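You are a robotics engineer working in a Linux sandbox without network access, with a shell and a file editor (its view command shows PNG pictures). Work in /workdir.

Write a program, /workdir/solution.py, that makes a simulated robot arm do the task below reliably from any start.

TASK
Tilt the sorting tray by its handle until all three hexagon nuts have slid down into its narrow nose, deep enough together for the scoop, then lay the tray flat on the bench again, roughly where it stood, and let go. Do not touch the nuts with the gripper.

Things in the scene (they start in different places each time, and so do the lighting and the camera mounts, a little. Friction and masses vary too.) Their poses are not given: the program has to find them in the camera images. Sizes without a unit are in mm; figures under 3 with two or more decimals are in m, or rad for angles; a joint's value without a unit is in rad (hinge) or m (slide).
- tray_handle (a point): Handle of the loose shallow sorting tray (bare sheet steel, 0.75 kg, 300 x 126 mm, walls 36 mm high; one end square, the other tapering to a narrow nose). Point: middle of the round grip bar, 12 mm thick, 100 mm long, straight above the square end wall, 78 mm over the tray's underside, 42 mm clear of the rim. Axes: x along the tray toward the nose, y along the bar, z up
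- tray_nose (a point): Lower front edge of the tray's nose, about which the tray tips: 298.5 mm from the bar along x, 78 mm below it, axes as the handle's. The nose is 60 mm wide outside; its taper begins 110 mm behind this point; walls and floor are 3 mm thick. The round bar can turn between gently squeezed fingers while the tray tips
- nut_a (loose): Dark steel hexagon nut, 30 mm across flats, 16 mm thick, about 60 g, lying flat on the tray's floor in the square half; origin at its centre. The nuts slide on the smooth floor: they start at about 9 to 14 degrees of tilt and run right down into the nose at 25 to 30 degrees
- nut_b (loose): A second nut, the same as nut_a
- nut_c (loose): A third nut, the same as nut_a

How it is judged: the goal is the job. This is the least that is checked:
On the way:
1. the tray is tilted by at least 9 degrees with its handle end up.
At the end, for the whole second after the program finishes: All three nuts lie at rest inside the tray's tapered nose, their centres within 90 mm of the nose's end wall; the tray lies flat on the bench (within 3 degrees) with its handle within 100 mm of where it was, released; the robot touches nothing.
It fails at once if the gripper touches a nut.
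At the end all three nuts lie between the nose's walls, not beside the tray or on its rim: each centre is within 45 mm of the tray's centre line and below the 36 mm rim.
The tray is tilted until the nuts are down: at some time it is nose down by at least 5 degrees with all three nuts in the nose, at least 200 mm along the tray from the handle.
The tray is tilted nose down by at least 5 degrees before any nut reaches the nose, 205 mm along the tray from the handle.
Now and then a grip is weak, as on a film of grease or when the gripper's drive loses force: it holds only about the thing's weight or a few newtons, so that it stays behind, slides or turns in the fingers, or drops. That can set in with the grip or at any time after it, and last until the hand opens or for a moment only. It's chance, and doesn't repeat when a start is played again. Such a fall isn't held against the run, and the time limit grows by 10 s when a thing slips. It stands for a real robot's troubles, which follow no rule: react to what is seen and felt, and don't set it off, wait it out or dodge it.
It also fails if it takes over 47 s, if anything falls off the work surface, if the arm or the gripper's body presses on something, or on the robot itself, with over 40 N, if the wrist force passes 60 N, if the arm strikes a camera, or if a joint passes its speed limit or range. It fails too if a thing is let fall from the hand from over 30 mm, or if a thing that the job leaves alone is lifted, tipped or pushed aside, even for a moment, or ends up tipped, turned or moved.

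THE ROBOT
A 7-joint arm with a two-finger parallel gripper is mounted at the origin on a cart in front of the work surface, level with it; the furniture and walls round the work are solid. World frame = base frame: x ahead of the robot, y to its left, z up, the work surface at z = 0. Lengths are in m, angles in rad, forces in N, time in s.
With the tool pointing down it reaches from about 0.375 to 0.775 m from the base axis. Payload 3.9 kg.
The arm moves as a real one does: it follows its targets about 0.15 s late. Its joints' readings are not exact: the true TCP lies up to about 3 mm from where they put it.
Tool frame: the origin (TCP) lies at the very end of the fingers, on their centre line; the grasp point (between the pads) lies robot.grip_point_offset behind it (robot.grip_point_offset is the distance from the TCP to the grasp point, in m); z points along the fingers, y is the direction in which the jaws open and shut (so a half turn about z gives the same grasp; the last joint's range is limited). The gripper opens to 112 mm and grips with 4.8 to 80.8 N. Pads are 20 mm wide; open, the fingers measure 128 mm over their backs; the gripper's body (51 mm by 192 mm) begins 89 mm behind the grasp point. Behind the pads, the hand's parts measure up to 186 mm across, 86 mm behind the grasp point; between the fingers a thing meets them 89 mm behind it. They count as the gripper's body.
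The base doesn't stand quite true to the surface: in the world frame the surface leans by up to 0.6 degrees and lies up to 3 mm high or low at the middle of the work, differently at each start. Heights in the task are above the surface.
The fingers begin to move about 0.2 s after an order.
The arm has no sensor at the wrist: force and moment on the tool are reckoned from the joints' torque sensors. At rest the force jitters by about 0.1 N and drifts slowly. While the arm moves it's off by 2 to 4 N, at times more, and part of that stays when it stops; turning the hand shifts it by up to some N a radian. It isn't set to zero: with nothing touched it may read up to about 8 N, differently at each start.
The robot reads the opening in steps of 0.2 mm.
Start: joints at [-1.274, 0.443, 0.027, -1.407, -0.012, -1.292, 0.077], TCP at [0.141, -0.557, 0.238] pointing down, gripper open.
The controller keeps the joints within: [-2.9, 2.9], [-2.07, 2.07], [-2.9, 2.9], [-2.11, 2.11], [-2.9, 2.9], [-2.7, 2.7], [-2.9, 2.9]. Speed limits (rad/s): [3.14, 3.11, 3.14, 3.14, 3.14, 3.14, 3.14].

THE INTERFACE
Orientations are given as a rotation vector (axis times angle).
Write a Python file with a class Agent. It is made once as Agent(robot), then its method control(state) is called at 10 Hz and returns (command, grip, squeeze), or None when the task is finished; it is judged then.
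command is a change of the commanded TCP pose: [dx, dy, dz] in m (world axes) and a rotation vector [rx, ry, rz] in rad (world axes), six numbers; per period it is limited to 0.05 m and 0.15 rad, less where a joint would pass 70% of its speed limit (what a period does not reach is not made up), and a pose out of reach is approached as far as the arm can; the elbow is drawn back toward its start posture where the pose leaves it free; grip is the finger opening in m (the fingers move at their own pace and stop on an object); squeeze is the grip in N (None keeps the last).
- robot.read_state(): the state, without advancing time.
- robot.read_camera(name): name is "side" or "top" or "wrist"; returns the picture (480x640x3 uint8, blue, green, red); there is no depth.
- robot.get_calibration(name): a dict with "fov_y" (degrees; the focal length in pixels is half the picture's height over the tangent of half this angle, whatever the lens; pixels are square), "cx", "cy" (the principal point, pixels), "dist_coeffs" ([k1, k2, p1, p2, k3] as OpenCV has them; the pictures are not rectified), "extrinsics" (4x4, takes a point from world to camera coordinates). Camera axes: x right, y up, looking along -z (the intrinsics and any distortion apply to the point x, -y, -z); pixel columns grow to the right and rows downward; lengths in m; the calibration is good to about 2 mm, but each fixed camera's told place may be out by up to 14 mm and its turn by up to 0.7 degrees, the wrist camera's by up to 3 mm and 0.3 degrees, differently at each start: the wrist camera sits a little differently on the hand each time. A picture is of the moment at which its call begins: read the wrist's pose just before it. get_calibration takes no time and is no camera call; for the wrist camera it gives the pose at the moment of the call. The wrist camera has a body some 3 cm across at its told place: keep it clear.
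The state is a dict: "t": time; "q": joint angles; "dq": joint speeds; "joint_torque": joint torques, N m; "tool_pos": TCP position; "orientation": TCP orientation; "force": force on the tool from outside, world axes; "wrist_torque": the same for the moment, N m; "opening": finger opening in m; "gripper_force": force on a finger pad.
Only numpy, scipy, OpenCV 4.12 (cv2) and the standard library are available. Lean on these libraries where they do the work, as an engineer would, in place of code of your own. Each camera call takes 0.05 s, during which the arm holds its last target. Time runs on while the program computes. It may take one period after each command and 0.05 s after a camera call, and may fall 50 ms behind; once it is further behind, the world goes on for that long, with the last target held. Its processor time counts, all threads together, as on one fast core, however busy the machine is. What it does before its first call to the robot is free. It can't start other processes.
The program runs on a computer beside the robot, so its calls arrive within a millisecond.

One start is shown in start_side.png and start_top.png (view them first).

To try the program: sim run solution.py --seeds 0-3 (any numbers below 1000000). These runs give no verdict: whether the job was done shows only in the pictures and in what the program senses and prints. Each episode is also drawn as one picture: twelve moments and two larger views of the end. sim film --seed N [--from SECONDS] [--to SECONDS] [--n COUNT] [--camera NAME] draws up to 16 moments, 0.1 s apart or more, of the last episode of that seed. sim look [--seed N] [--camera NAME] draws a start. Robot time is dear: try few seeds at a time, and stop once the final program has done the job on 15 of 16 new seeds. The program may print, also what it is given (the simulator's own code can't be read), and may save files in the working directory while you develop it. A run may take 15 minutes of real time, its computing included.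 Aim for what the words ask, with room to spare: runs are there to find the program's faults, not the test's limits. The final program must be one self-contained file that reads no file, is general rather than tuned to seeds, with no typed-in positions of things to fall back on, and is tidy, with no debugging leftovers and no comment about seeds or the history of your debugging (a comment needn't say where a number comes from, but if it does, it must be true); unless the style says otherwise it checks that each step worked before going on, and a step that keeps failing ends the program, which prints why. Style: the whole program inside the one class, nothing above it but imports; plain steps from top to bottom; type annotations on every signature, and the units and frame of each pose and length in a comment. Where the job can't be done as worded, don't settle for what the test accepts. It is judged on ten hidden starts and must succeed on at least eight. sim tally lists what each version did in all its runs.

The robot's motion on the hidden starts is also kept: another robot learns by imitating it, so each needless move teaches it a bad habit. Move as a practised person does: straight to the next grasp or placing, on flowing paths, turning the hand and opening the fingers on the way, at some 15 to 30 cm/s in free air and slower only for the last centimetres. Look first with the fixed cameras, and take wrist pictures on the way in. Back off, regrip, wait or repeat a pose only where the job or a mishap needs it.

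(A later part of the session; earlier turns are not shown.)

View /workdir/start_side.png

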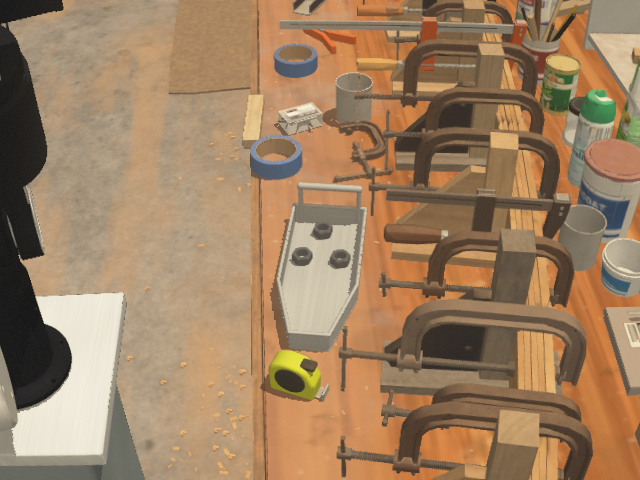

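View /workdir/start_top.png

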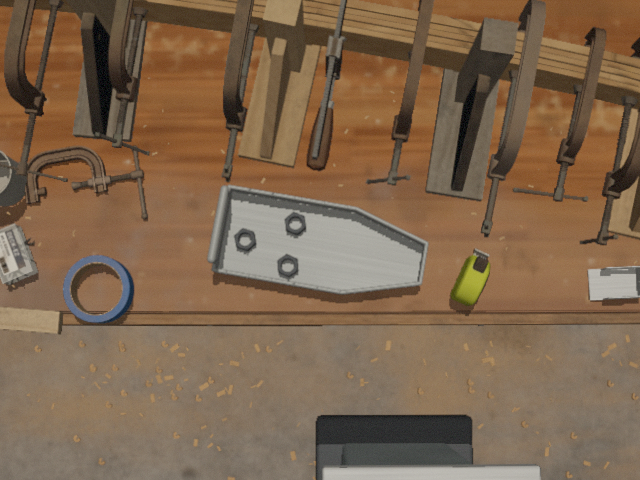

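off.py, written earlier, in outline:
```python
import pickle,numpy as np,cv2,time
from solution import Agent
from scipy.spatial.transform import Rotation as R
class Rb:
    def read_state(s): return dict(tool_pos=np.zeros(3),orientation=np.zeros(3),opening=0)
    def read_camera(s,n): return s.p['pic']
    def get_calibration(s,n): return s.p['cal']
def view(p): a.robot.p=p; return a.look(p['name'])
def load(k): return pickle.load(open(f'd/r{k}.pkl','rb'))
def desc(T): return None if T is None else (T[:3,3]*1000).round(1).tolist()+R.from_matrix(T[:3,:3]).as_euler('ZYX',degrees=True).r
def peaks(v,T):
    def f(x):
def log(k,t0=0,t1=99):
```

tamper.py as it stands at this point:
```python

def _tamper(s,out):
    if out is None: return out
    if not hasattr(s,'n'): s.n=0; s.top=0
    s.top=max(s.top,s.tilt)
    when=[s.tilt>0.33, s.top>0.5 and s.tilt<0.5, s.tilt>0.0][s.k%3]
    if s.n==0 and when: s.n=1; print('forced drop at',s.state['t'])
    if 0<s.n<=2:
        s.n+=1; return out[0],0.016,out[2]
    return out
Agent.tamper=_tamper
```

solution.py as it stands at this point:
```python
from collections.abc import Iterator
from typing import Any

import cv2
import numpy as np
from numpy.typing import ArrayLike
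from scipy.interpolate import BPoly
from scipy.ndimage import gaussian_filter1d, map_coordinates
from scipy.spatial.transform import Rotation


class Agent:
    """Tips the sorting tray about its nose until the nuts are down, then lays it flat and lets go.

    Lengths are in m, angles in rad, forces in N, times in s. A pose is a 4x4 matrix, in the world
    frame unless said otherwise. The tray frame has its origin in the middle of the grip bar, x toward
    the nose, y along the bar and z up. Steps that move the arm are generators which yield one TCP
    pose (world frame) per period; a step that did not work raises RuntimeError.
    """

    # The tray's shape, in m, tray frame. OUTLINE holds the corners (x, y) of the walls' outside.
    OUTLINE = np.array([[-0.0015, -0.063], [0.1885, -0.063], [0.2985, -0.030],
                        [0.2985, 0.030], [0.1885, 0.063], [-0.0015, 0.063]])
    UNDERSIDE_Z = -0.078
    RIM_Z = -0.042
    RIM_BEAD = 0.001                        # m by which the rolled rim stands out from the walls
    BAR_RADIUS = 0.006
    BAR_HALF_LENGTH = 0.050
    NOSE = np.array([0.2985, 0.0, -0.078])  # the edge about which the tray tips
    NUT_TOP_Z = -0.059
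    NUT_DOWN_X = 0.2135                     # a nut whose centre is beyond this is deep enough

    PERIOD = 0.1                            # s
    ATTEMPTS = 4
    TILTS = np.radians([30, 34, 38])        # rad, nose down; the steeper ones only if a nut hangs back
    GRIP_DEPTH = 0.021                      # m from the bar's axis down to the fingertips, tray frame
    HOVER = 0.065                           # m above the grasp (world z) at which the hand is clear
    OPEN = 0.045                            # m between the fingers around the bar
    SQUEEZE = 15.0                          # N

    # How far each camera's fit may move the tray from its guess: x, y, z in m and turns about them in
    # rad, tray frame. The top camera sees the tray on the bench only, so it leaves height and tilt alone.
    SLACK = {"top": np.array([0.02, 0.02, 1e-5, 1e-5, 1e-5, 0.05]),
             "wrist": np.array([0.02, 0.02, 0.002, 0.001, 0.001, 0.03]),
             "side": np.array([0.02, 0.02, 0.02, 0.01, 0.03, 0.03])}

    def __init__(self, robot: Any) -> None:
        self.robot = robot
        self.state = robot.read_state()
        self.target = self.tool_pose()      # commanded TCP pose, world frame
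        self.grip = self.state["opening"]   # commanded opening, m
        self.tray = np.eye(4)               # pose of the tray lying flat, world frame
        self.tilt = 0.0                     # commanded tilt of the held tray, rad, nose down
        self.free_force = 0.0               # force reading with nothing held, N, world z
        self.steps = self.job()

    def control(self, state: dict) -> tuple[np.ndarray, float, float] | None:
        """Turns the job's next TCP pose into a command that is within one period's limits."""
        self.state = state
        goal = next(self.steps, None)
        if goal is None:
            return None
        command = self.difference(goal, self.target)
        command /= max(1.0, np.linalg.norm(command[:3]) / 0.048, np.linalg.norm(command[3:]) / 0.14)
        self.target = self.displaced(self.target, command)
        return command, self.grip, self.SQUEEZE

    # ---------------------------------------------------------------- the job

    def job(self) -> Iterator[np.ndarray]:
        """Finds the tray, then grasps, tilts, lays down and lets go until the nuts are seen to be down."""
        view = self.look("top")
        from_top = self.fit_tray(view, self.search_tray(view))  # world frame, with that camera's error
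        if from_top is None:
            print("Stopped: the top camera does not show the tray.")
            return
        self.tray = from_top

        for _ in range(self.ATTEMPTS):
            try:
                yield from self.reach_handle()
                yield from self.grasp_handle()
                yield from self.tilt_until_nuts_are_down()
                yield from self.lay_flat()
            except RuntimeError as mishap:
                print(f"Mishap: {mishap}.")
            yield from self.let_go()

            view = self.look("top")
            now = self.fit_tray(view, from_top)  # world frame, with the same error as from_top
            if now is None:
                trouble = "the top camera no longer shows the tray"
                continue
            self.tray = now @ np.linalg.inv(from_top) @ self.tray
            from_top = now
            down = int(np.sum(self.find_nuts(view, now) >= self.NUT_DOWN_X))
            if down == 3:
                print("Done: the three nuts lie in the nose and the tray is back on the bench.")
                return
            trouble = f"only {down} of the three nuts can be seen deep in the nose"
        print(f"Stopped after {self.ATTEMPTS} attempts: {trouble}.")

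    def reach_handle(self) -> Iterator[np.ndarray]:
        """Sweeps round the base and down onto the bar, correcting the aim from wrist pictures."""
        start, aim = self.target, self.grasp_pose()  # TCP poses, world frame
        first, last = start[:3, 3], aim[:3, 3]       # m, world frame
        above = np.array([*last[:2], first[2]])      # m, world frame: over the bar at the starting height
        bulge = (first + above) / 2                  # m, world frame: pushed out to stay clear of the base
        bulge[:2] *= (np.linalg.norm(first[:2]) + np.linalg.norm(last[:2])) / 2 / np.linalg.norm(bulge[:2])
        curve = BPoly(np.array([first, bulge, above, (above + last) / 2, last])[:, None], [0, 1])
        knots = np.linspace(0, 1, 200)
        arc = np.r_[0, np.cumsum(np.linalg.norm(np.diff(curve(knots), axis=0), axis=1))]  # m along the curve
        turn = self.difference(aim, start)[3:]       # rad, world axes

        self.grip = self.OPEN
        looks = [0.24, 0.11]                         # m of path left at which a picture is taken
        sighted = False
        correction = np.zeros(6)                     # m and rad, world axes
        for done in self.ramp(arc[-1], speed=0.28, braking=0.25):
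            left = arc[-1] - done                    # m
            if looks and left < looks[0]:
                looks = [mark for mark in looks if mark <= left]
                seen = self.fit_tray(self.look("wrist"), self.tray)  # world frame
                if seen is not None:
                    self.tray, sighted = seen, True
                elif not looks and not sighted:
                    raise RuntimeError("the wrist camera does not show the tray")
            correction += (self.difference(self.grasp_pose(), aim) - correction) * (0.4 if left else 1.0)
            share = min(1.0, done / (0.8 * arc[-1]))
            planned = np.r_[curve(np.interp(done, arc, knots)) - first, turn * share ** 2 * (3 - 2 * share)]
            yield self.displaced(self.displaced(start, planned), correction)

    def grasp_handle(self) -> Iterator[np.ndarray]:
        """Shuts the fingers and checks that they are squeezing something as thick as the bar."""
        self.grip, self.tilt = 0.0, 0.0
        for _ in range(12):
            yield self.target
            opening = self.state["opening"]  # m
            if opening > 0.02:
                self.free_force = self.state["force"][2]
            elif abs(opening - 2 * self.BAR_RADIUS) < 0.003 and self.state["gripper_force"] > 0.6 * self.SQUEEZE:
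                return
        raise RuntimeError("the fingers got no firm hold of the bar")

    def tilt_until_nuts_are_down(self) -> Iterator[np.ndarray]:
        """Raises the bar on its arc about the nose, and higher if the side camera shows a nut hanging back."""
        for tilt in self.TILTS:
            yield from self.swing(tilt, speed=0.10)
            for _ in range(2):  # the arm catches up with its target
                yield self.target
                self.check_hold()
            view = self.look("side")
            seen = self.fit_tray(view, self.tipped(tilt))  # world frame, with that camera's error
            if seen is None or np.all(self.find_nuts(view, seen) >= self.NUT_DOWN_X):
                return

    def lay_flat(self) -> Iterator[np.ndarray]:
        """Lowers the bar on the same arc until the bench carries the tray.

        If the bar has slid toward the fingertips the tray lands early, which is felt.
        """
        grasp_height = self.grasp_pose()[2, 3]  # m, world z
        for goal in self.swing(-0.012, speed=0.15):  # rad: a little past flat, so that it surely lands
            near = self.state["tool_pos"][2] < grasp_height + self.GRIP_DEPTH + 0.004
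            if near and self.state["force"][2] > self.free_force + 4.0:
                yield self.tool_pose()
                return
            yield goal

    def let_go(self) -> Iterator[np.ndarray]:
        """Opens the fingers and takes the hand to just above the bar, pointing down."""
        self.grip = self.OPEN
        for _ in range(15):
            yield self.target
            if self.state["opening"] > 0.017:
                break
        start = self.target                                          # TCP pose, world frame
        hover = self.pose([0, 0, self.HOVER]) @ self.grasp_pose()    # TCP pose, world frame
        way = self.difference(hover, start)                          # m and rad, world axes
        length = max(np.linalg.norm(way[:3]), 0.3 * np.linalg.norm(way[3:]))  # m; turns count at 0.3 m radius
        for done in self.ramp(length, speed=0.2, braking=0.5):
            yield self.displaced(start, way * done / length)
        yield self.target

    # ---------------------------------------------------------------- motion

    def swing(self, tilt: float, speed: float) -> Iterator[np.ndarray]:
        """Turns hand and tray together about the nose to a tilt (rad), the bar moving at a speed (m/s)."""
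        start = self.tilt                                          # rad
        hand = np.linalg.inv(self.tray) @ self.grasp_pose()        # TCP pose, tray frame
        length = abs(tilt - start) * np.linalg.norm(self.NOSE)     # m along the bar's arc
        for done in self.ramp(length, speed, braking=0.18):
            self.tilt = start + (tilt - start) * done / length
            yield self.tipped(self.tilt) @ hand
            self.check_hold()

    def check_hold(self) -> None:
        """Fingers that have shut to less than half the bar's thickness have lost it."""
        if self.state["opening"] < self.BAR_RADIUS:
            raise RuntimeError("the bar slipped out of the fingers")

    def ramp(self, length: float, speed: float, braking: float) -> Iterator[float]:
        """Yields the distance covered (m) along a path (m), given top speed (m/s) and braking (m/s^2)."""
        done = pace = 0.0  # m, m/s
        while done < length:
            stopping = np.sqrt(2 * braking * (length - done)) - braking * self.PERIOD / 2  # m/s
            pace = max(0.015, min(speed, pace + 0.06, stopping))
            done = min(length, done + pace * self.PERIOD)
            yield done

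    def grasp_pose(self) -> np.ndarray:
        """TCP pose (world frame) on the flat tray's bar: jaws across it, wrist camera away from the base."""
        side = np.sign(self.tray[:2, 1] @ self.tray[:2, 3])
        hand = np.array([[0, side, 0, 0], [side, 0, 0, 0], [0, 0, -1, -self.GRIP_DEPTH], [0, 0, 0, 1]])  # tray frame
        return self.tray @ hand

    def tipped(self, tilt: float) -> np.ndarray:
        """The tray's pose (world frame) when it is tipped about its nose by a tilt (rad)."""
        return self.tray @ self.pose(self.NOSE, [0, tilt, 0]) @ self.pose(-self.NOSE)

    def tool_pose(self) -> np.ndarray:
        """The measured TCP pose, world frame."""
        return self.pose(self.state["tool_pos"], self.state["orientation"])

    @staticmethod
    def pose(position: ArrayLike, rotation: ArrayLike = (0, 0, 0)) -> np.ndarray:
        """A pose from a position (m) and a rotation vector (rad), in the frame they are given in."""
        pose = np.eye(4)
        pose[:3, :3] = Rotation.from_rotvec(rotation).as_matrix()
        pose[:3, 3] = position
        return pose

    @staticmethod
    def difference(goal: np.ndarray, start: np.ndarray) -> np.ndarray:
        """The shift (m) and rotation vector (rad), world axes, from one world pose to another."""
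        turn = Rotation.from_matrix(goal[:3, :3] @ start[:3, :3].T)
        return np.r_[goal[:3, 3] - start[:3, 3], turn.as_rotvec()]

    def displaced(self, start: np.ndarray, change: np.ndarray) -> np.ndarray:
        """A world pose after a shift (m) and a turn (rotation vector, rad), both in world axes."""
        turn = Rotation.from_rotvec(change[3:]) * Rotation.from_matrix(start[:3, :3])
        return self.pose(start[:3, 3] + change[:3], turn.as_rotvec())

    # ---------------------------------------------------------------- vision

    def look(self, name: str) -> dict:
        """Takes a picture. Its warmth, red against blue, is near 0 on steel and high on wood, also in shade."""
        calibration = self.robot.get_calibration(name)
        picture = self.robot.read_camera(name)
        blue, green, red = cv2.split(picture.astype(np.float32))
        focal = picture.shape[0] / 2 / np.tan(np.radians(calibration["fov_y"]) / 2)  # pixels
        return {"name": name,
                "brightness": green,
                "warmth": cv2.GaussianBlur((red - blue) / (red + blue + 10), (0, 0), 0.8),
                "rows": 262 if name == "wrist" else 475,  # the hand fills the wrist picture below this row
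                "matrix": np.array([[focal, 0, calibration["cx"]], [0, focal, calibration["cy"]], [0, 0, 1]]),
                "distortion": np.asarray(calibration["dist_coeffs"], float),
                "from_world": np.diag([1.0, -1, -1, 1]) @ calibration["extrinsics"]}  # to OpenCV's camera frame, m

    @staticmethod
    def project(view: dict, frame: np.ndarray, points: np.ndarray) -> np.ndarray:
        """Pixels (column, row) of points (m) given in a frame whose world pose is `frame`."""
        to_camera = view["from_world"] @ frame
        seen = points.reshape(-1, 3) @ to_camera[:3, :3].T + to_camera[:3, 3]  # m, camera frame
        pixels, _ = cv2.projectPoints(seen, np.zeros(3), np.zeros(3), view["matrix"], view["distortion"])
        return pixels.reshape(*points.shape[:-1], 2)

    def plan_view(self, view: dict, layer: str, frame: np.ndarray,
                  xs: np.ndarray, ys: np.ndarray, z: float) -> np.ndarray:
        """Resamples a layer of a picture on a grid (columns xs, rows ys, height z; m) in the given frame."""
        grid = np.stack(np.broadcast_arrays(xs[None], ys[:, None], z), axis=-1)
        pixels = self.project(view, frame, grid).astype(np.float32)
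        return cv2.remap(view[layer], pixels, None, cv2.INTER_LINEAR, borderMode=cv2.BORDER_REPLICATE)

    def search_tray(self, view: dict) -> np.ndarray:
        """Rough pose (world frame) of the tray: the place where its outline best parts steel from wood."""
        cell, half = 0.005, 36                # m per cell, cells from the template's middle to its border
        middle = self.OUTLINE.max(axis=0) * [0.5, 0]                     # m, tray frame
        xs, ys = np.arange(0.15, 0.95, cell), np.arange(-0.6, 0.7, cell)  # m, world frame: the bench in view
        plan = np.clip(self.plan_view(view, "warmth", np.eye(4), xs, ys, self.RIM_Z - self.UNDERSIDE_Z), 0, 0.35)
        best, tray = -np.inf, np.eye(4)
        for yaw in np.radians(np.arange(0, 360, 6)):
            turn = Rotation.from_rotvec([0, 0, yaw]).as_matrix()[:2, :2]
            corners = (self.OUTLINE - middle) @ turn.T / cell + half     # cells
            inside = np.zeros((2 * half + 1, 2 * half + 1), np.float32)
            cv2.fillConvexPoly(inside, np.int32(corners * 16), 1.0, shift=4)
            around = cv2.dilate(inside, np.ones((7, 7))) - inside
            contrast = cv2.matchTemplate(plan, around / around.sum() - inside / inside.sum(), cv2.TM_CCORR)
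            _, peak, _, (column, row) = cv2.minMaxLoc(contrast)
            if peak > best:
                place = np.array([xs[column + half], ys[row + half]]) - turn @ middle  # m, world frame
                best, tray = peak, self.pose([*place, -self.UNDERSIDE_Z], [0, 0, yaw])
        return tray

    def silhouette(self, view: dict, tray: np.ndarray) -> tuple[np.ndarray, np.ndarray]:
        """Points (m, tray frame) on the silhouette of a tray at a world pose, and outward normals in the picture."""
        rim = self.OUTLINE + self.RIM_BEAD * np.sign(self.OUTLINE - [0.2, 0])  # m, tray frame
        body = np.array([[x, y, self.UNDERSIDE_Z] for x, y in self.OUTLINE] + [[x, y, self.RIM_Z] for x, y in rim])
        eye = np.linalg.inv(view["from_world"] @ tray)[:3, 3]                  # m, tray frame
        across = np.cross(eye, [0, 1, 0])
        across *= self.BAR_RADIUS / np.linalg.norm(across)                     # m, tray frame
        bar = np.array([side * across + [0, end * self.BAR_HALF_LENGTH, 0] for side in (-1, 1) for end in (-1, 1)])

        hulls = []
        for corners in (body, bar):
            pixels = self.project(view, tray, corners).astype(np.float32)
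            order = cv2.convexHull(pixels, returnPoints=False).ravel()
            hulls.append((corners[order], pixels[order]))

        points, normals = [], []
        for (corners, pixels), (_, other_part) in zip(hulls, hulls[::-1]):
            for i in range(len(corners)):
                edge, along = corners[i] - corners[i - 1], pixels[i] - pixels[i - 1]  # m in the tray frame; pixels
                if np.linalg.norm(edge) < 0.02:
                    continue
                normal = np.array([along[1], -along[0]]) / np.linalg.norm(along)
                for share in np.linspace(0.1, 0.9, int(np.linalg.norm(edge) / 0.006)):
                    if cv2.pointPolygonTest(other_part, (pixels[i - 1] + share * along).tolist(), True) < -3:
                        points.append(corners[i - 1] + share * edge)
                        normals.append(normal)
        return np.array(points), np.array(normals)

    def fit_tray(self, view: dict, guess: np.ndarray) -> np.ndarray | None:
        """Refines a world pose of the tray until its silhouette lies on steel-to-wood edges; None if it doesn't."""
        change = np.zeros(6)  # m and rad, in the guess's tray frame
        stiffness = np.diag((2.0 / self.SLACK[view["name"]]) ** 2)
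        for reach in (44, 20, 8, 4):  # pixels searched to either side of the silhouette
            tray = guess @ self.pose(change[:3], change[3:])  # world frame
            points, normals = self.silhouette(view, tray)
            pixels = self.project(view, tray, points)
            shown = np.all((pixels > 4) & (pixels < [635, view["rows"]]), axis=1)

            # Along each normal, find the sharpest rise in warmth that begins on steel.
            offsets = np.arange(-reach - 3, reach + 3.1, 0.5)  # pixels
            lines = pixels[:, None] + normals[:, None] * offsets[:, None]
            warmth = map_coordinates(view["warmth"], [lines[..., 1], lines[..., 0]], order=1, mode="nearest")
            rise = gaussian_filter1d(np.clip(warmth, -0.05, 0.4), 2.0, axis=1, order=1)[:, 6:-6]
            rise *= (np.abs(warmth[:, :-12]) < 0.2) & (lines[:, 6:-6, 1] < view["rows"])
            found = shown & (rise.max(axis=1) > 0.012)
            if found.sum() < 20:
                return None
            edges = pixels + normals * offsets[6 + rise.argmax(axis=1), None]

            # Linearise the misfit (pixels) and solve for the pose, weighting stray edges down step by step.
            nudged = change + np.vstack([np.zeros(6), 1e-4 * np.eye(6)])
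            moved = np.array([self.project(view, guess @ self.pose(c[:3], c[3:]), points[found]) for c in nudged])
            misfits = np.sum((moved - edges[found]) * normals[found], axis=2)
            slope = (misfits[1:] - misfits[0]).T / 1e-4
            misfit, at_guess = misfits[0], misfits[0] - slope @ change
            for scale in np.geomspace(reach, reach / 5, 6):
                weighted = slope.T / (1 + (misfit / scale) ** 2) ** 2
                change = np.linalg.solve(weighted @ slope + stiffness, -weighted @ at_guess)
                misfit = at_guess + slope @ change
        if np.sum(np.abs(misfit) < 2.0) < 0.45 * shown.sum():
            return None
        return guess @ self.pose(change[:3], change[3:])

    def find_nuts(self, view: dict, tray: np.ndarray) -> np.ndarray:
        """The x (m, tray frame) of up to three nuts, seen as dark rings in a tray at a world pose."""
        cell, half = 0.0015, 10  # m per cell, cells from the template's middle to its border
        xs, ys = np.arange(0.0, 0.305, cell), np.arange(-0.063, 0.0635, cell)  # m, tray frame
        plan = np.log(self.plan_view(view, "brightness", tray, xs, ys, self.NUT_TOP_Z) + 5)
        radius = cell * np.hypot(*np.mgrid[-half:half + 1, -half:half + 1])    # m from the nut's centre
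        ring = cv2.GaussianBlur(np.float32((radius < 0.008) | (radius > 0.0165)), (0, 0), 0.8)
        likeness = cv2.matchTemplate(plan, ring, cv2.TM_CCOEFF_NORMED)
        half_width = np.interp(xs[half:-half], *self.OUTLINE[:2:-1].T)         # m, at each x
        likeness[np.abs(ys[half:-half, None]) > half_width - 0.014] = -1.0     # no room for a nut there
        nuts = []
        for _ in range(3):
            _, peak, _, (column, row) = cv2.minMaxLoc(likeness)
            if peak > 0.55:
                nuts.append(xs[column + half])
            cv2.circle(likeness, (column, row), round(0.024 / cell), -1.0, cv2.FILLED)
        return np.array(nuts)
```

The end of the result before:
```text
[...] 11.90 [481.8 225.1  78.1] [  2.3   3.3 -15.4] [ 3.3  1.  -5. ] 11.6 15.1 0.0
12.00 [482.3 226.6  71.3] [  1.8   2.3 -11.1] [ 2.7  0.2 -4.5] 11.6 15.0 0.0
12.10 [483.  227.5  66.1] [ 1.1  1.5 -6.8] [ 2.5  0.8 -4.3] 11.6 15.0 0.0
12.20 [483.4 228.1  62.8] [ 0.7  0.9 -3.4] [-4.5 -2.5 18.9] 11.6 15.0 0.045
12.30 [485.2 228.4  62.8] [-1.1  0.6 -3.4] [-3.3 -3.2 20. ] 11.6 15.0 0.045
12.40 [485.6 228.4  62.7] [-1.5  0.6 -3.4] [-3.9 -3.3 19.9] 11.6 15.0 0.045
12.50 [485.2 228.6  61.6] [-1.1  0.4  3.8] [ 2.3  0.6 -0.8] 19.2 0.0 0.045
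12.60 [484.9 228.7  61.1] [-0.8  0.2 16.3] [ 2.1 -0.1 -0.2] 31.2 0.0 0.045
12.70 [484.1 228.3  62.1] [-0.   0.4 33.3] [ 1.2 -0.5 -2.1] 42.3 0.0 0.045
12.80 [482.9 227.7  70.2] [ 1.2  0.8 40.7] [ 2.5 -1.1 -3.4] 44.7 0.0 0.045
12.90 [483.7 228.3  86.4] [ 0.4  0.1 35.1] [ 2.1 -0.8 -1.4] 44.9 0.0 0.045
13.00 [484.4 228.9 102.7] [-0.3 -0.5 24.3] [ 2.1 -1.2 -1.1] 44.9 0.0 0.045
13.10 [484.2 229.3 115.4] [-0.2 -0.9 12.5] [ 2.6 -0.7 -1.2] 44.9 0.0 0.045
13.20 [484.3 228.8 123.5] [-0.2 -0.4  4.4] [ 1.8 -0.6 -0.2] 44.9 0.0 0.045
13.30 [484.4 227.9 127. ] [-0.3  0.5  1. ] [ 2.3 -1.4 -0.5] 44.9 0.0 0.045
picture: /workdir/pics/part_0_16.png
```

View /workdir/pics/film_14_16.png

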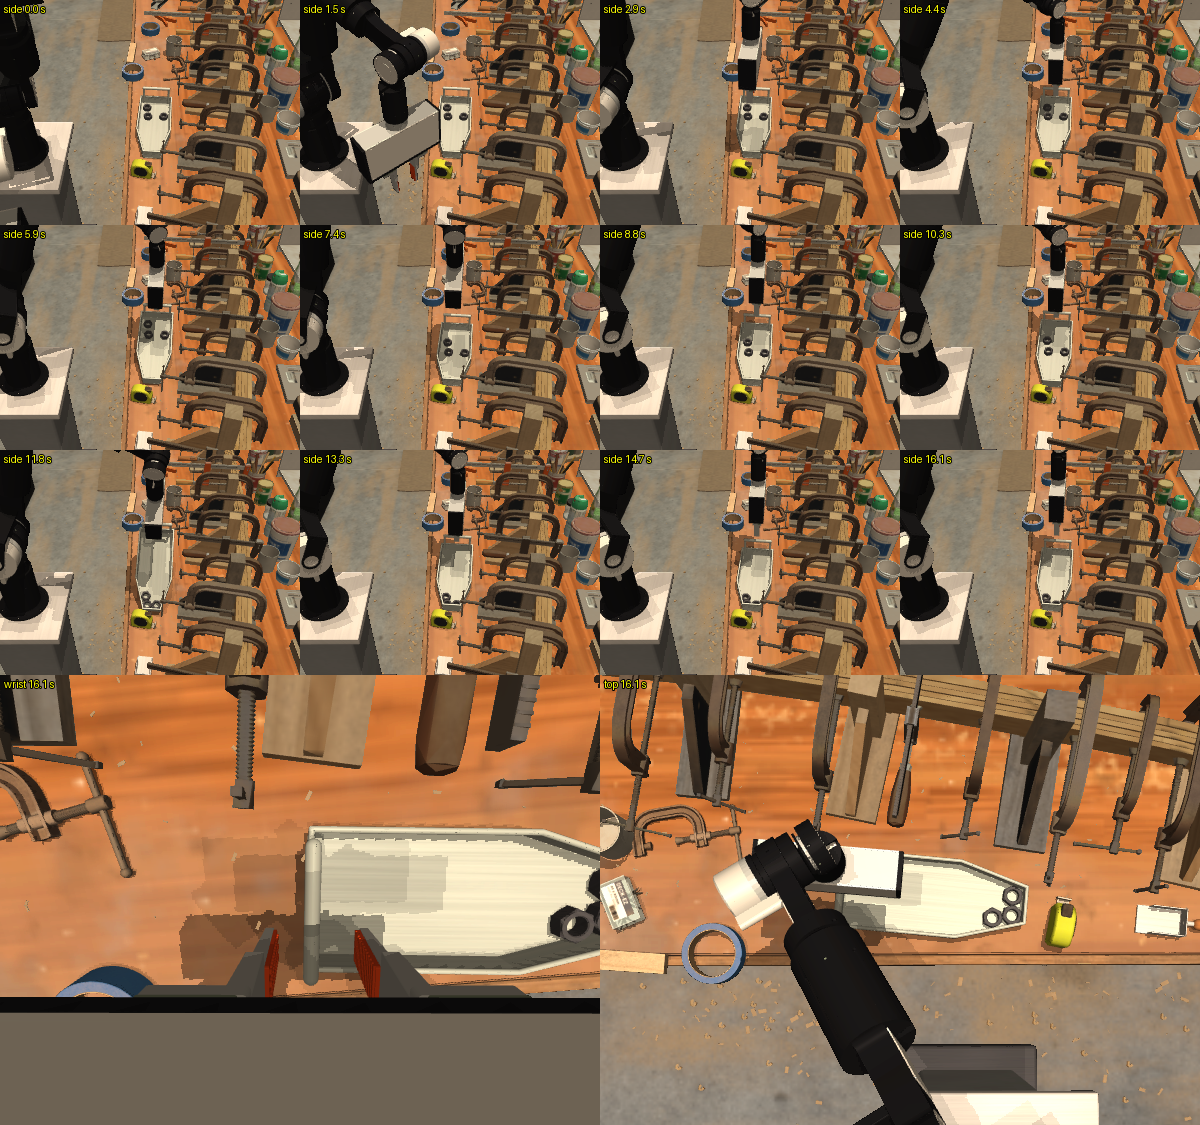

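```bash
cd /workdir; python3 - <<'E'
s=open('solution.py').read()
def rep(a,b):
    global s
    assert s.count(a)==1,a
    s=s.replace(a,b)
a=s.index('        view = self.look("top")\n        from_top'); b=s.index('    def reach_handle')
s=s[:a]+'''        view = self.look("top")
        home = self.fit_tray(view, self.search_tray(view))  # tray pose, world frame as the top camera has it
        if home is None:
            print("Stopped: the top camera does not show the tray.")
            return
        self.tray = from_top = home
        top_to_world = np.eye(4)  # takes a pose as the top camera has it to the world frame

        for _ in range(self.ATTEMPTS):
            skid = (np.linalg.inv(home) @ from_top)[0, 3]  # m, tray x: a dropped tray skids toward its nose
            try:
                yield from self.reach_handle()
                top_to_world = self.tray @ np.linalg.inv(from_top)
                yield from self.grasp_handle()
                yield from self.tilt_until_nuts_are_down(draw_back=max(0.0, skid))
                yield from self.lay_flat()
            except RuntimeError as mishap:
                print(f"Mishap: {mishap}.")
            yield from self.let_go()

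            view = self.look("top")
            seen = self.fit_tray(view, from_top)  # tray pose, world frame as the top camera has it
            if seen is None:
                trouble = "the top camera no longer shows the tray"
                continue
            from_top, self.tray = seen, top_to_world @ seen
            down = int(np.sum(self.find_nuts(view, seen) >= self.NUT_DOWN_X))
            if down == 3:
                print("Done: the three nuts lie in the nose and the tray is back on the bench.")
                return
            trouble = f"only {down} of the three nuts can be seen deep in the nose"
        print(f"Stopped after {self.ATTEMPTS} attempts: {trouble}.")

'''+s[b:]
a=s.index('    def tilt_until_nuts'); b=s.index('    def ramp')
s=s[:a]+'''    def tilt_until_nuts_are_down(self, draw_back: float) -> Iterator[np.ndarray]:
        """Raises the bar on its arc about the nose, and higher if the side camera shows a nut hanging back.

        On the way up the tray is drawn back by draw_back (m, against its x axis). Clutter can hide the
        nose from the side camera, so the nuts are counted later, from the top.
        """
        for tilt in self.TILTS:
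            yield from self.swing(tilt, speed=0.10, draw_back=draw_back)
            draw_back = 0.0
            for _ in range(2):  # the arm catches up with its target
                yield self.target
                self.check_hold()
            view = self.look("side")
            seen = self.fit_tray(view, self.tipped(tilt))  # tray pose, world frame as the side camera has it
            if seen is None or np.all(self.find_nuts(view, seen) >= self.NUT_DOWN_X):
                return

    def lay_flat(self) -> Iterator[np.ndarray]:
        """Lowers the bar on the same arc, a little past flat, so that the bench carries the tray.

        If the bar has slid toward the fingertips the tray lands early, which is felt and ends the move.
        """
        landing_zone = self.grasp_pose()[2, 3] + self.GRIP_DEPTH + 0.004  # m, world z of the TCP
        for goal in self.swing(-0.008, speed=0.15):
            if self.state["tool_pos"][2] < landing_zone and self.state["force"][2] > self.free_force + 4.0:
                yield self.tool_pose()
                return
            yield goal

    def let_go(self) -> Iterator[np.ndarray]:
        """Opens the fingers and takes the hand to just above the bar, pointing down."""
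        self.grip = self.OPEN
        if self.state["opening"] < self.EMPTY:
            start = self.tool_pose()  # TCP pose, world frame: an empty hand turns back from where it is
        else:
            start = self.target       # TCP pose, world frame
            for _ in range(15):
                if self.state["opening"] > 2 * self.BAR_RADIUS + 0.005:
                    break
                yield start
        hover = self.pose([0, 0, self.HOVER]) @ self.grasp_pose()             # TCP pose, world frame
        way = self.difference(hover, start)                                   # m and rad, world axes
        length = max(np.linalg.norm(way[:3]), 0.3 * np.linalg.norm(way[3:]))  # m; turns count at 0.3 m radius
        for done in self.ramp(length, speed=0.2, braking=0.5):
            yield self.displaced(start, way * done / length)
        yield hover

    # ---------------------------------------------------------------- motion

    def swing(self, tilt: float, speed: float, draw_back: float = 0.0) -> Iterator[np.ndarray]:
        """Turns hand and tray together about the nose to a tilt (rad), the bar moving at a speed (m/s).

        Meanwhile the nose is slid by draw_back (m) against the tray's x axis.
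        """
        start_tilt, start_tray = self.tilt, self.tray                # rad; pose, world frame
        hand = np.linalg.inv(self.tray) @ self.grasp_pose()          # TCP pose, tray frame
        length = abs(tilt - start_tilt) * np.linalg.norm(self.NOSE)  # m along the bar's arc
        for done in self.ramp(length, speed, braking=0.15):
            self.tilt = start_tilt + (tilt - start_tilt) * done / length
            self.tray = start_tray @ self.pose([-draw_back * done / length, 0, 0])
            yield self.tipped(self.tilt) @ hand
            self.check_hold()

    def check_hold(self) -> None:
        """Raises if the fingers have shut further than the bar would let them."""
        if self.state["opening"] < self.EMPTY:
            raise RuntimeError("the bar slipped out of the fingers")

'''+s[b:]
rep('''    SQUEEZE = 15.0 ''','''    EMPTY = 0.009                           # m between the fingers below which they hold no bar
    SQUEEZE = 15.0 ''')
open('solution.py','w').write(s)
E
cat > tamper.py <<'E'

def _tamper(s,out):
    if out is None: return out
    if not hasattr(s,'n'): s.n=0; s.top=0
    s.top=max(s.top,s.tilt)
    mode=s.k%3
    when=[s.tilt>0.36, s.top>0.5 and s.tilt<0.12, False][mode]
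    if s.n==0 and when: s.n=1; print('forced drop at',s.state['t'])
    if 0<s.n<=1+(mode==0):
        s.n+=1; return out[0],0.014,out[2]
    return out
Agent.tamper=_tamper
_lay=Agent.lay_flat
def lay(s):
    if s.k%3==2:
        print('aiming 16 mm too low'); s.tray=s.pose([0,0,-0.016])@s.tray; s.GRIP_DEPTH=0.021
    yield from _lay(s)
Agent.lay_flat=lay
E
cat solution.py tail.py tamper.py > dev_drop.py; sim run dev_drop.py --seeds 18-20; sim tally | tail -2
```

```text
seed 18: ran (11.35 s)
  peaks (forces smoothed over 0.04 s; joint_speed as a share of its limit): {'wrist_N': 28.1, 'joint_speed': 0.26}
  printed:
    11 0.0 top [494.3, 315.2, 78.0, -102.0, 0.0, 0.0]
    11 3.05 wrist [485.6, 310.9, 78.5, -101.3, -0.0, 0.0]
    11 3.6 wrist [485.4, 308.5, 79.2, -101.2, -0.0, -0.0]
    11 7.45 side [471.9, 235.3, 230.3, -101.9, 30.2, -0.3]
       nuts [254. 279.]
    aiming 16 mm too low
    11 10.0 top [494.1, 312.2, 78.0, -102.2, 0.0, 0.0]
       nuts [278. 278. 252.]
    Done: the three nuts lie in the nose and the tray is back on the bench.
seed 19: ran (16.25 s)
  peaks (forces smoothed over 0.04 s; joint_speed as a share of its limit): {'wrist_N': 8.58, 'joint_speed': 0.3}
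  printed:
    12 0.0 top [501.4, 349.4, 78.0, -102.2, 0.0, -0.0]
    12 3.25 wrist [490.6, 340.9, 78.1, -102.2, -0.0, 0.0]
    12 3.7 wrist [490.3, 339.9, 78.7, -102.1, -0.0, -0.0]
    forced drop at 6.55
    Mishap: the bar slipped out of the fingers.
    12 8.25 top [502.2, 337.9, 78.0, -102.7, 0.0, -0.0]
       nuts [226. 160. 240.]
    12 8.25 wrist [491.2, 323.0, 78.6, -102.9, -0.0, -0.0]
    12 12.05 side [479.3, 254.0, 219.0, -102.5, 30.1, 0.3]
       nuts [252.]
    12 14.9 top [505.4, 347.2, 78.0, -103.1, 0.0, -0.0]
       nuts [246. 278. 278.]
    Done: the three nuts lie in the nose and the tray is back on the bench.
seed 20: ran (10.65 s)
  peaks (forces smoothed over 0.04 s; joint_speed as a share of its limit): {'wrist_N': 9.94, 'joint_speed': 0.24}
  printed:
    10 0.0 top [448.6, 256.7, 78.0, -89.0, -0.0, 0.0]
    10 2.85 wrist [450.7, 272.4, 82.8, -89.0, -0.0, 0.0]
    10 3.3 wrist [451.5, 272.7, 85.1, -89.0, -0.0, 0.0]
    10 7.25 side [456.4, 182.0, 218.4, -88.8, 29.7, 0.1]
       nuts [250. 279. 280.]
    forced drop at 8.2
    Mishap: the bar slipped out of the fingers.
    10 9.3 top [450.5, 251.5, 78.0, -89.3, -0.0, -0.0]
       nuts [276. 274. 243.]
    Done: the three nuts lie in the nose and the tray is back on the bench.
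seed 18 drawn, picture: /workdir/pics/film_17_18.png
seed 19 drawn, picture: /workdir/pics/film_17_19.png
seed 20 drawn, picture: /workdir/pics/film_17_20.png
3 run
version 5, dev_drop.py: 3 runs, on seeds 18-20; peak wrist force 28 N, highest fall 29 mm, largest shift of a thing to be left alone 0 mm
The program as it stands hasn't run.
```

```bash
cd /workdir; python3 -c "
from off import *
log(10,8,9.4);print();log(11,8.5,10);print();log(12,6.6,9.6);print();log(12,13.5,14.5)"
```

View /workdir/pics/film_17_19.png

```text
8.00 [453.9 243.6 154.4] [ -2.1  14.4 -38.5] [ 1.  -2.1 -4.4] 11.6 15.0 0.0
8.10 [451.9 249.3 140. ] [ -0.1  12.7 -35.5] [ 1.  -2.8 -4.6] 11.6 15.0 0.0
8.20 [451.3 254.9 126.9] [  0.3  10.4 -32.7] [ 0.6 -3.  -4.2] 11.6 15.0 0.0
8.30 [451.4 259.9 115.1] [  0.2   7.9 -29.8] [-0.7 -2.5 -4.9] 11.6 15.0 0.0
8.40 [451.3 263.8 104.4] [  0.3   5.9 -26.5] [ 1.3 -3.  -4.9] 11.6 15.0 0.0
8.50 [451.7 267.1  95.4] [ -0.2   4.  -23.6] [ 1.2 -3.5  0. ] 13.7 0.0 0.0
8.60 [451.9 269.1  87.5] [-0.   0.5  6. ] [ 0.  -3.5  0.2] 6.3 0.0 0.045
8.70 [452.4 270.8  83.2] [-0.7 -0.2 22.3] [-1.2 -6.1 10.9] 0.9 7.7 0.045
8.80 [452.1 270.4  87.7] [-0.4  1.4 30.6] [ 0.6 -3.9 -1. ] 0.4 0.0 0.045
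8.90 [451.7 270.   99.4] [-0.2  2.4 26.8] [ 0.  -4.7 -0.1] 8.3 0.0 0.045
9.00 [452.4 271.1 112. ] [-0.9  1.6 17.1] [ 1.2 -4.   0.5] 20.1 0.0 0.045
9.10 [452.4 272.3 121.3] [-0.8  0.4  7.8] [ 1.1 -3.   0.8] 32.5 0.0 0.045
9.20 [452.  272.6 126.5] [-0.5  0.   2.6] [-0.2 -2.8  0.5] 42.7 0.0 0.045
9.30 [451.7 272.5 128.4] [-0.1  0.1  0.7] [ 0.1 -2.5  0.5] 44.7 0.0 0.045

8.50 [480.6 294.4  89.1] [  3.9   9.4 -25.6] [-0.5 -3.7 -4.2] 10.9 15.2 0.0
8.60 [481.3 298.1  78.4] [  3.5   7.5 -22.4] [-1.5 -4.5 -3.9] 10.9 15.2 0.0
8.70 [481.9 301.   68.9] [  3.3   6.  -19. ] [-1.5 -4.7 -4.5] 10.9 15.2 0.0
8.80 [482.6 303.2  60.9] [  2.8   4.8 -15.7] [-0.9 -5.3 -4.7] 10.9 15.2 0.0
8.90 [484.6 304.4  56. ] [0. 0. 0.] [ -6.8 -11.5  29.7] 10.7 15.0 0.0
9.00 [486.8 305.6  53.9] [-2.1 -1.2  2.2] [ -3.6 -10.9  26.5] 10.7 15.0 0.045
9.10 [486.5 305.6  54.1] [-1.9 -1.2  2. ] [ 0.8 -4.5  0.5] 10.7 15.0 0.045
9.20 [484.5 305.3  54.1] [ 0.1 -0.9  2. ] [ 0.4 -3.5 -1.9] 10.7 15.0 0.045
9.30 [484.  304.3  54.7] [0.7 0.6 7.4] [-0.5 -4.4  1. ] 18.3 0.0 0.045
9.40 [484.6 303.9  56. ] [ 0.3  1.9 17.9] [-1.1 -4.5  0.3] 30.3 0.0 0.045
9.50 [483.3 303.   59.4] [ 1.9  4.1 30.3] [-1.5 -4.6  0. ] 41.9 0.0 0.045
9.60 [483.3 303.   68.9] [ 2.1  4.9 31.5] [-1.9 -4.4 -0.2] 44.7 0.0 0.045
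9.70 [484.6 304.6  82.2] [ 0.8  3.8 23.9] [-1.3 -3.3  0.5] 44.9 0.0 0.045
9.80 [484.9 306.4  93.9] [ 0.5  2.1 13.3] [-1.8 -2.9  0.7] 44.9 0.0 0.045
9.90 [485.1 307.7 101.9] [0.3 0.8 5.3] [-1.6 -4.1  0.2] 44.9 0.0 0.045
10.00 [485.3 308.  105.6] [0.2 0.5 1.6] [-1.1 -3.9  1.1] 44.9 0.0 0.045

6.65 [483.6 305.2 150.9] [ -3.1 -11.4  20.6] [-0.7 -2.  -2.5] 11.1 15.1 0.0
6.75 [482.5 300.2 159.4] [ -3.2 -11.7  19.8] [-2.  -2.  -2.7] 11.1 15.1 0.0
6.85 [482.7 295.4 168.6] [ -4.4 -11.6  17.1] [-2.4 -2.1  3.6] 13.5 0.0 0.0
6.95 [483.4 290.5 177. ] [ -5.9 -10.6  13.7] [-0.8 -2.1  1.4] 14.0 0.0 0.0
7.05 [482.4 286.5 184.1] [ 0.3  2.3 -2.7] [-1.2 -2.4  1.5] 6.3 0.0 0.045
7.15 [481.8 284.2 188.3] [  1.6   9.3 -12.3] [-1.9 -2.9  4.4] 0.9 0.0 0.045
7.25 [481.7 284.1 186.1] [  2.8  16.5 -18.3] [-2.9 -4.4  2.9] 0.4 0.0 0.045
7.35 [484. 289. 182.] [  1.7  19.4 -23.1] [-2.8 -3.8  3. ] 8.3 0.0 0.045
7.45 [485.  295.4 175.1] [  1.8  20.8 -25.2] [-2.5 -3.9  3.2] 20.1 0.0 0.045
7.55 [485.9 303.2 166.9] [  2.1  20.9 -25.9] [-1.1 -3.9  3. ] 32.5 0.0 0.045
7.65 [486.7 311.4 158. ] [  2.3  19.5 -25.1] [-1.  -3.6  3.7] 42.7 0.0 0.045
7.75 [487.7 319.6 149.1] [  2.   16.3 -21.8] [-1.8 -3.4  1.9] 44.7 0.0 0.045
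7.85 [488.6 327.2 140.8] [  1.5  11.7 -16.9] [-0.6 -3.1  2.4] 44.9 0.0 0.045
7.95 [489.3 333.3 133.9] [  1.1   6.6 -11.2] [-3.1 -2.1  2.7] 44.9 0.0 0.045
8.05 [489.8 337.1 129.1] [ 0.6  2.8 -6.4] [-2.8 -2.2  2.5] 44.9 0.0 0.045
8.15 [490.3 338.7 126.2] [ 0.1  1.2 -3.5] [-2.4 -1.4  2.1] 44.9 0.0 0.045
8.25 [490.4 339.1 124.8] [ 0.3 -6.9 -4. ] [-2.4 -2.7  2.1] 44.9 0.0 0.045
8.45 [490.9 338.6 124.1] [  0.2 -11.6 -14.5] [-2.6 -2.8  1.8] 44.9 0.0 0.045
8.55 [491.6 335.9 123.1] [ -0.4 -11.1 -28.3] [-1.2 -2.1  3.4] 44.9 0.0 0.045
8.65 [491.6 331.8 115.4] [ -0.4  -7.9 -33. ] [-2.5 -1.7  4.1] 44.9 0.0 0.045
8.75 [491.1 328.  102.4] [  0.2  -4.5 -29.8] [-1.6 -3.   1.7] 44.9 0.0 0.045
8.85 [490.8 325.3  88.9] [  0.4  -2.  -23.7] [-2.8 -1.6  2.2] 44.9 0.0 0.045
8.95 [490.9 323.8  77.6] [  0.3  -0.6 -17.4] [-1.5 -1.8  1.9] 44.9 0.0 0.045
9.05 [491.4 322.6  69.2] [ -0.1   0.5 -11.3] [-2.  -2.8  2.6] 44.9 0.0 0.045
9.15 [491.9 321.7  63.4] [-0.6  1.4 -5.8] [-2.  -3.6  2.5] 44.9 0.0 0.045
9.25 [492.4 320.9  60.1] [-1.2  2.2 -2.5] [-2.4 -3.4  2.4] 44.9 0.0 0.0
9.35 [492.8 320.3  58.9] [-1.6  2.7 -1.3] [-3.1 -3.4  2.7] 44.9 0.0 0.0
9.45 [492.5 320.9  58.6] [-1.3  2.2 -1. ] [-2.3 -3.3  2.4] 44.9 0.0 0.0
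9.55 [491.9 321.6  58.4] [-0.6  1.5 -0.8] [-2.5 -2.8  2.6] 37.3 0.0 0.0

13.50 [492.9 330.3  70.5] [  0.8   3.5 -13.1] [-2.3 -3.2 -2.8] 11.3 15.0 0.0
13.60 [493.1 331.8  64.3] [ 0.7  2.3 -8.6] [-3.4 -4.3 -3. ] 11.3 15.0 0.0
13.70 [493.3 332.9  60. ] [ 0.5  1.3 -4.7] [-3.1 -4.  -2.4] 11.3 15.0 0.0
13.80 [493.6 333.3  57.9] [ 0.2  0.9 -2.7] [-5.8 -4.7 14.2] 11.3 15.0 0.045
13.90 [494.5 333.6  58. ] [-0.7  0.6 -2.7] [-4.7 -4.8 11.5] 11.3 15.0 0.045
14.00 [494.6 333.6  58. ] [-0.9  0.5 -2.7] [-5.2 -4.4 11.4] 11.3 15.0 0.045
14.10 [494.6 333.5  57.4] [-0.8  0.6  3.8] [-2.4 -2.4  3.2] 19.0 0.0 0.045
14.20 [494.6 333.3  57.2] [-0.9  0.7 16.1] [-2.3 -2.5  3.4] 31.0 0.0 0.045
14.30 [493.4 332.3  57.9] [ 0.4  1.7 33.3] [-1.4 -2.3  2.2] 42.1 0.0 0.045
14.40 [492.5 331.6  65.8] [ 1.2  2.3 40.7] [-1.4 -2.8  2.1] 44.7 0.0 0.045
14.50 [492.8 333.   82.1] [ 0.9  0.8 34.6] [-2.6 -2.8  3. ] 44.9 0.0 0.045
```

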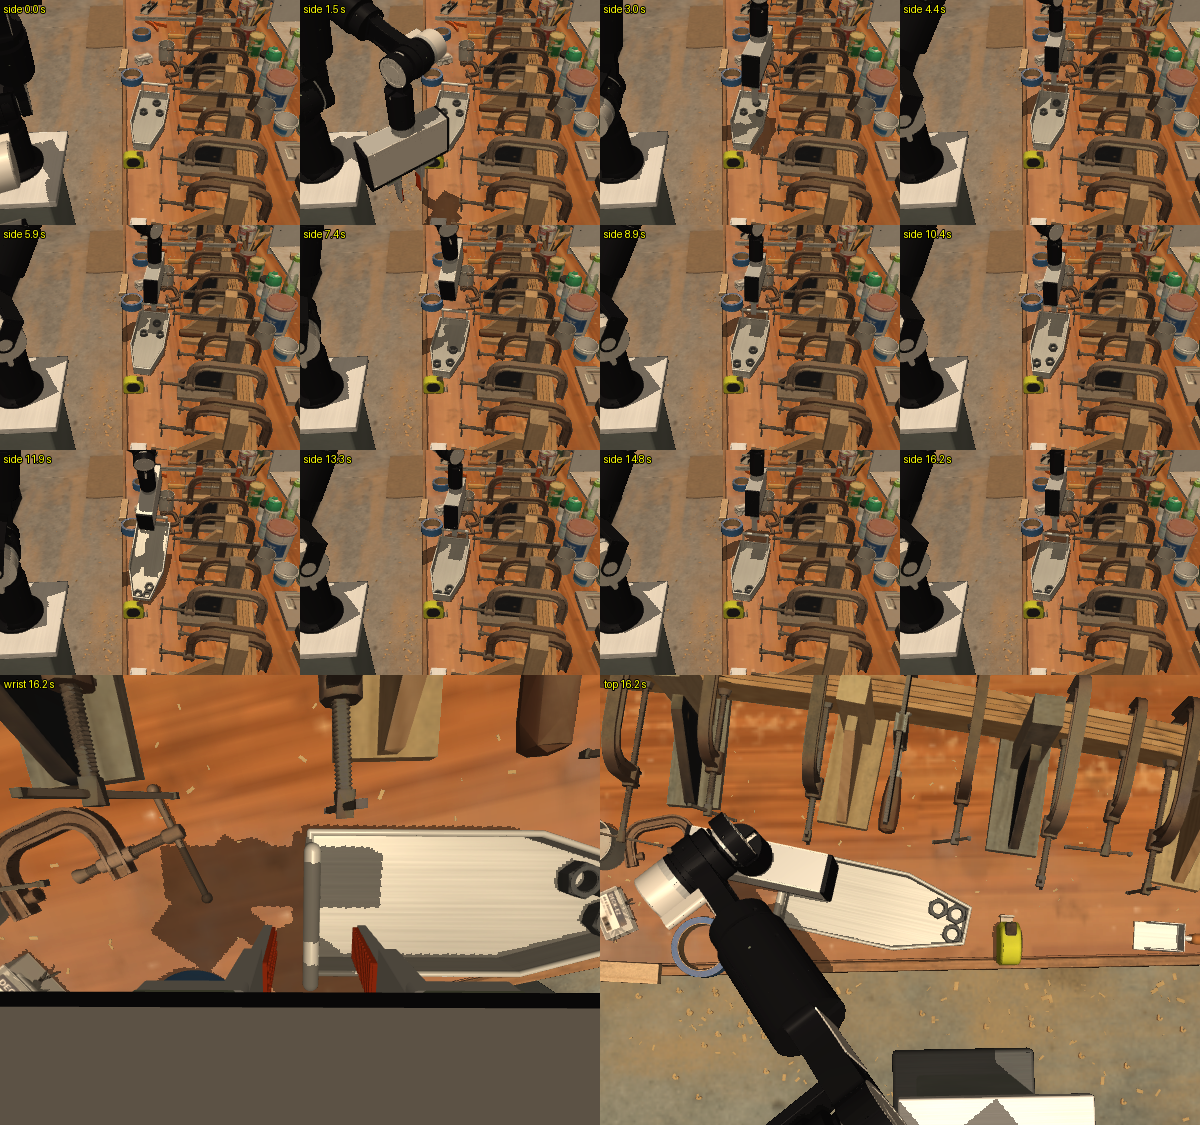

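```bash
cd /workdir; python3 - <<'E'
from off import *
ims=[]
for k,i in ((12,2),(12,4),(9,4),(8,4)):
    p=load(k)['pics'][i];v=view(p);T=p['fit'];print(p['name'],desc(p['guess']),desc(T))
    im=cv2.resize(p['pic'][100:340,220:640],None,fx=2,fy=2,interpolation=cv2.INTER_CUBIC)
    for q in a.project(v,T,a.silhouette(v,T)[0]): cv2.circle(im,tuple(np.int32(((q-[220,100])*2+.5).round())),2,(0,255,0),-1)
    ims.append(im)
cv2.imwrite('m.png',np.vstack([np.hstack(ims[:2]),np.hstack(ims[2:])]))
E
```

View /workdir/m.png

```text
wrist [490.6, 340.9, 78.1, -102.16, -0.0, 0.0] [490.3, 339.9, 78.7, -102.11, -0.0, -0.0]
wrist [491.2, 328.5, 78.7, -102.55, -0.0, -0.0] [491.2, 323.0, 78.6, -102.91, -0.0, -0.0]
wrist [477.0, 255.8, 86.2, -94.63, -0.02, 0.0] [476.4, 256.7, 86.1, -94.62, -0.02, 0.0]
wrist [484.1, 227.5, 84.0, -93.52, -0.01, -0.0] [484.1, 228.4, 84.0, -93.49, -0.01, -0.0]
```

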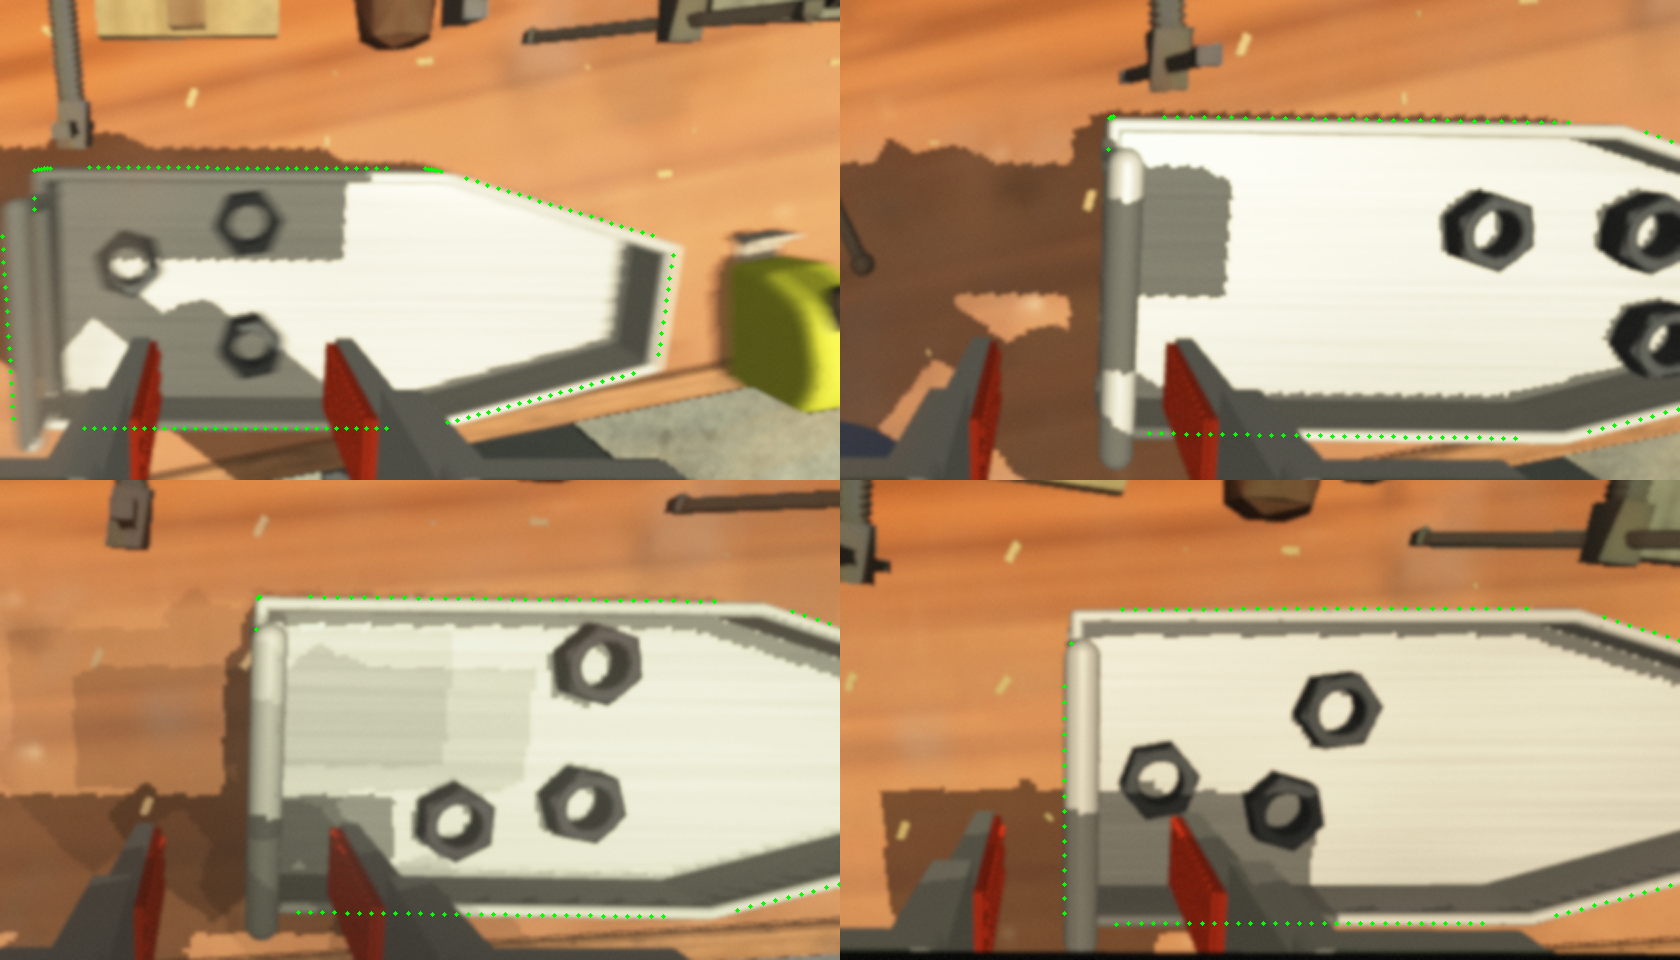

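```bash
cd /workdir; python3 - <<'E'
s=open('solution.py').read()
def rep(a,b):
    global s
    assert s.count(a)==1,a
    s=s.replace(a,b)
rep("if np.linalg.norm(edge) < 0.02:","if np.linalg.norm(along) < 15:")
rep(".tolist(), True) < -3:",".tolist(), False) < 0:")
rep("EMPTY = 0.009","EMPTY = 0.008")
rep('''abs(opening - 2 * self.BAR_RADIUS) < 0.003 and self.state["gripper_force"] > 0.6 * self.SQUEEZE:''',
    '''self.EMPTY < opening < 0.015 and self.state["gripper_force"] > 0.6 * self.SQUEEZE:''')
open('solution.py','w').write(s)
E
python3 - <<'E'
from off import *
for k in range(2,13):
    for p in load(k)['pics']:
        v=view(p);T=a.fit_tray(v,p['guess'])
        dd=(np.linalg.inv(p['fit'])@T)[:3,3]*1000 if T is not None else None
        print(k,p['name'],dd.round(1) if T is not None else None,basin(p,p['guess'] if p['name']!='wrist' else T,8,.025 if p['name']=='wrist' else .01))
E
```

```text
2 top [0.  0.3 0. ] ('none', 0, 'max', np.float64(0.3))
2 wrist [-0.3  0.1 -0.3] ('none', 0, 'max', np.float64(0.2))
2 wrist [-0.3 -0.1 -0.3] ('none', 0, 'max', np.float64(16.6))
2 side [0.9 0.3 1.7] ('none', 0, 'max', np.float64(0.4))
2 top [-0. -0. -0.] ('none', 0, 'max', np.float64(0.2))
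3 top [0.  0.6 0. ] ('none', 0, 'max', np.float64(0.6))
3 wrist [ 0.1 -0.   0.1] ('none', 0, 'max', np.float64(0.1))
3 wrist [-13.8  -1.2   0.1] ('none', 0, 'max', np.float64(13.9))
3 side [ 0.1 -0.   0.3] ('none', 0, 'max', np.float64(0.3))
3 top [ 0. -0. -0.] ('none', 0, 'max', np.float64(0.2))
4 top [-0.1  0.7  0. ] ('none', 0, 'max', np.float64(0.4))
4 wrist [0.1 0.1 0.1] ('none', 0, 'max', np.float64(0.2))
4 wrist [-0.3  0.3  0. ] ('none', 0, 'max', np.float64(14.8))
4 side [0.2 0.1 0.4] ('none', 0, 'max', np.float64(0.3))
4 top [-0.2  0.9  0. ] ('none', 0, 'max', np.float64(0.2))
5 top [ 0.1 -0.1 -0. ] ('none', 0, 'max', np.float64(0.2))
5 wrist [ 0.  -0.   0.1] ('none', 0, 'max', np.float64(0.2))
5 wrist [-0.2  0.1  0.2] ('none', 0, 'max', np.float64(0.3))
5 side [0.4 0.3 0.9] ('none', 0, 'max', np.float64(0.4))
5 top [0. 0. 0.] ('none', 0, 'max', np.float64(0.4))
6 top [ 0.3  0.1 -0. ] ('none', 0, 'max', np.float64(0.3))
6 wrist [ 0. -0.  0.] ('none', 0, 'max', np.float64(0.2))
Traceback (most recent call last):
  File "<stdin>", line 6, in <module>
  File "/workdir/off.py", line 24, in basin
    v=view(p);ref=a.fit_tray(v,g);rng=np.random.default_rng(0);res=[]
                  ~~~~~~~~~~^^^^^
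  File "/workdir/solution.py", line 342, in fit_tray
    tray = guess @ self.pose(change[:3], change[3:])  # world frame
           ~~~~~~^~~~~~~~~~~~~~~~~~~~~~~~~~~~~~~~~~~
ValueError: matmul: Input operand 0 does not have enough dimensions (has 0, gufunc core with signature (n?,k),(k,m?)->(n?,m?) requires 1)
```

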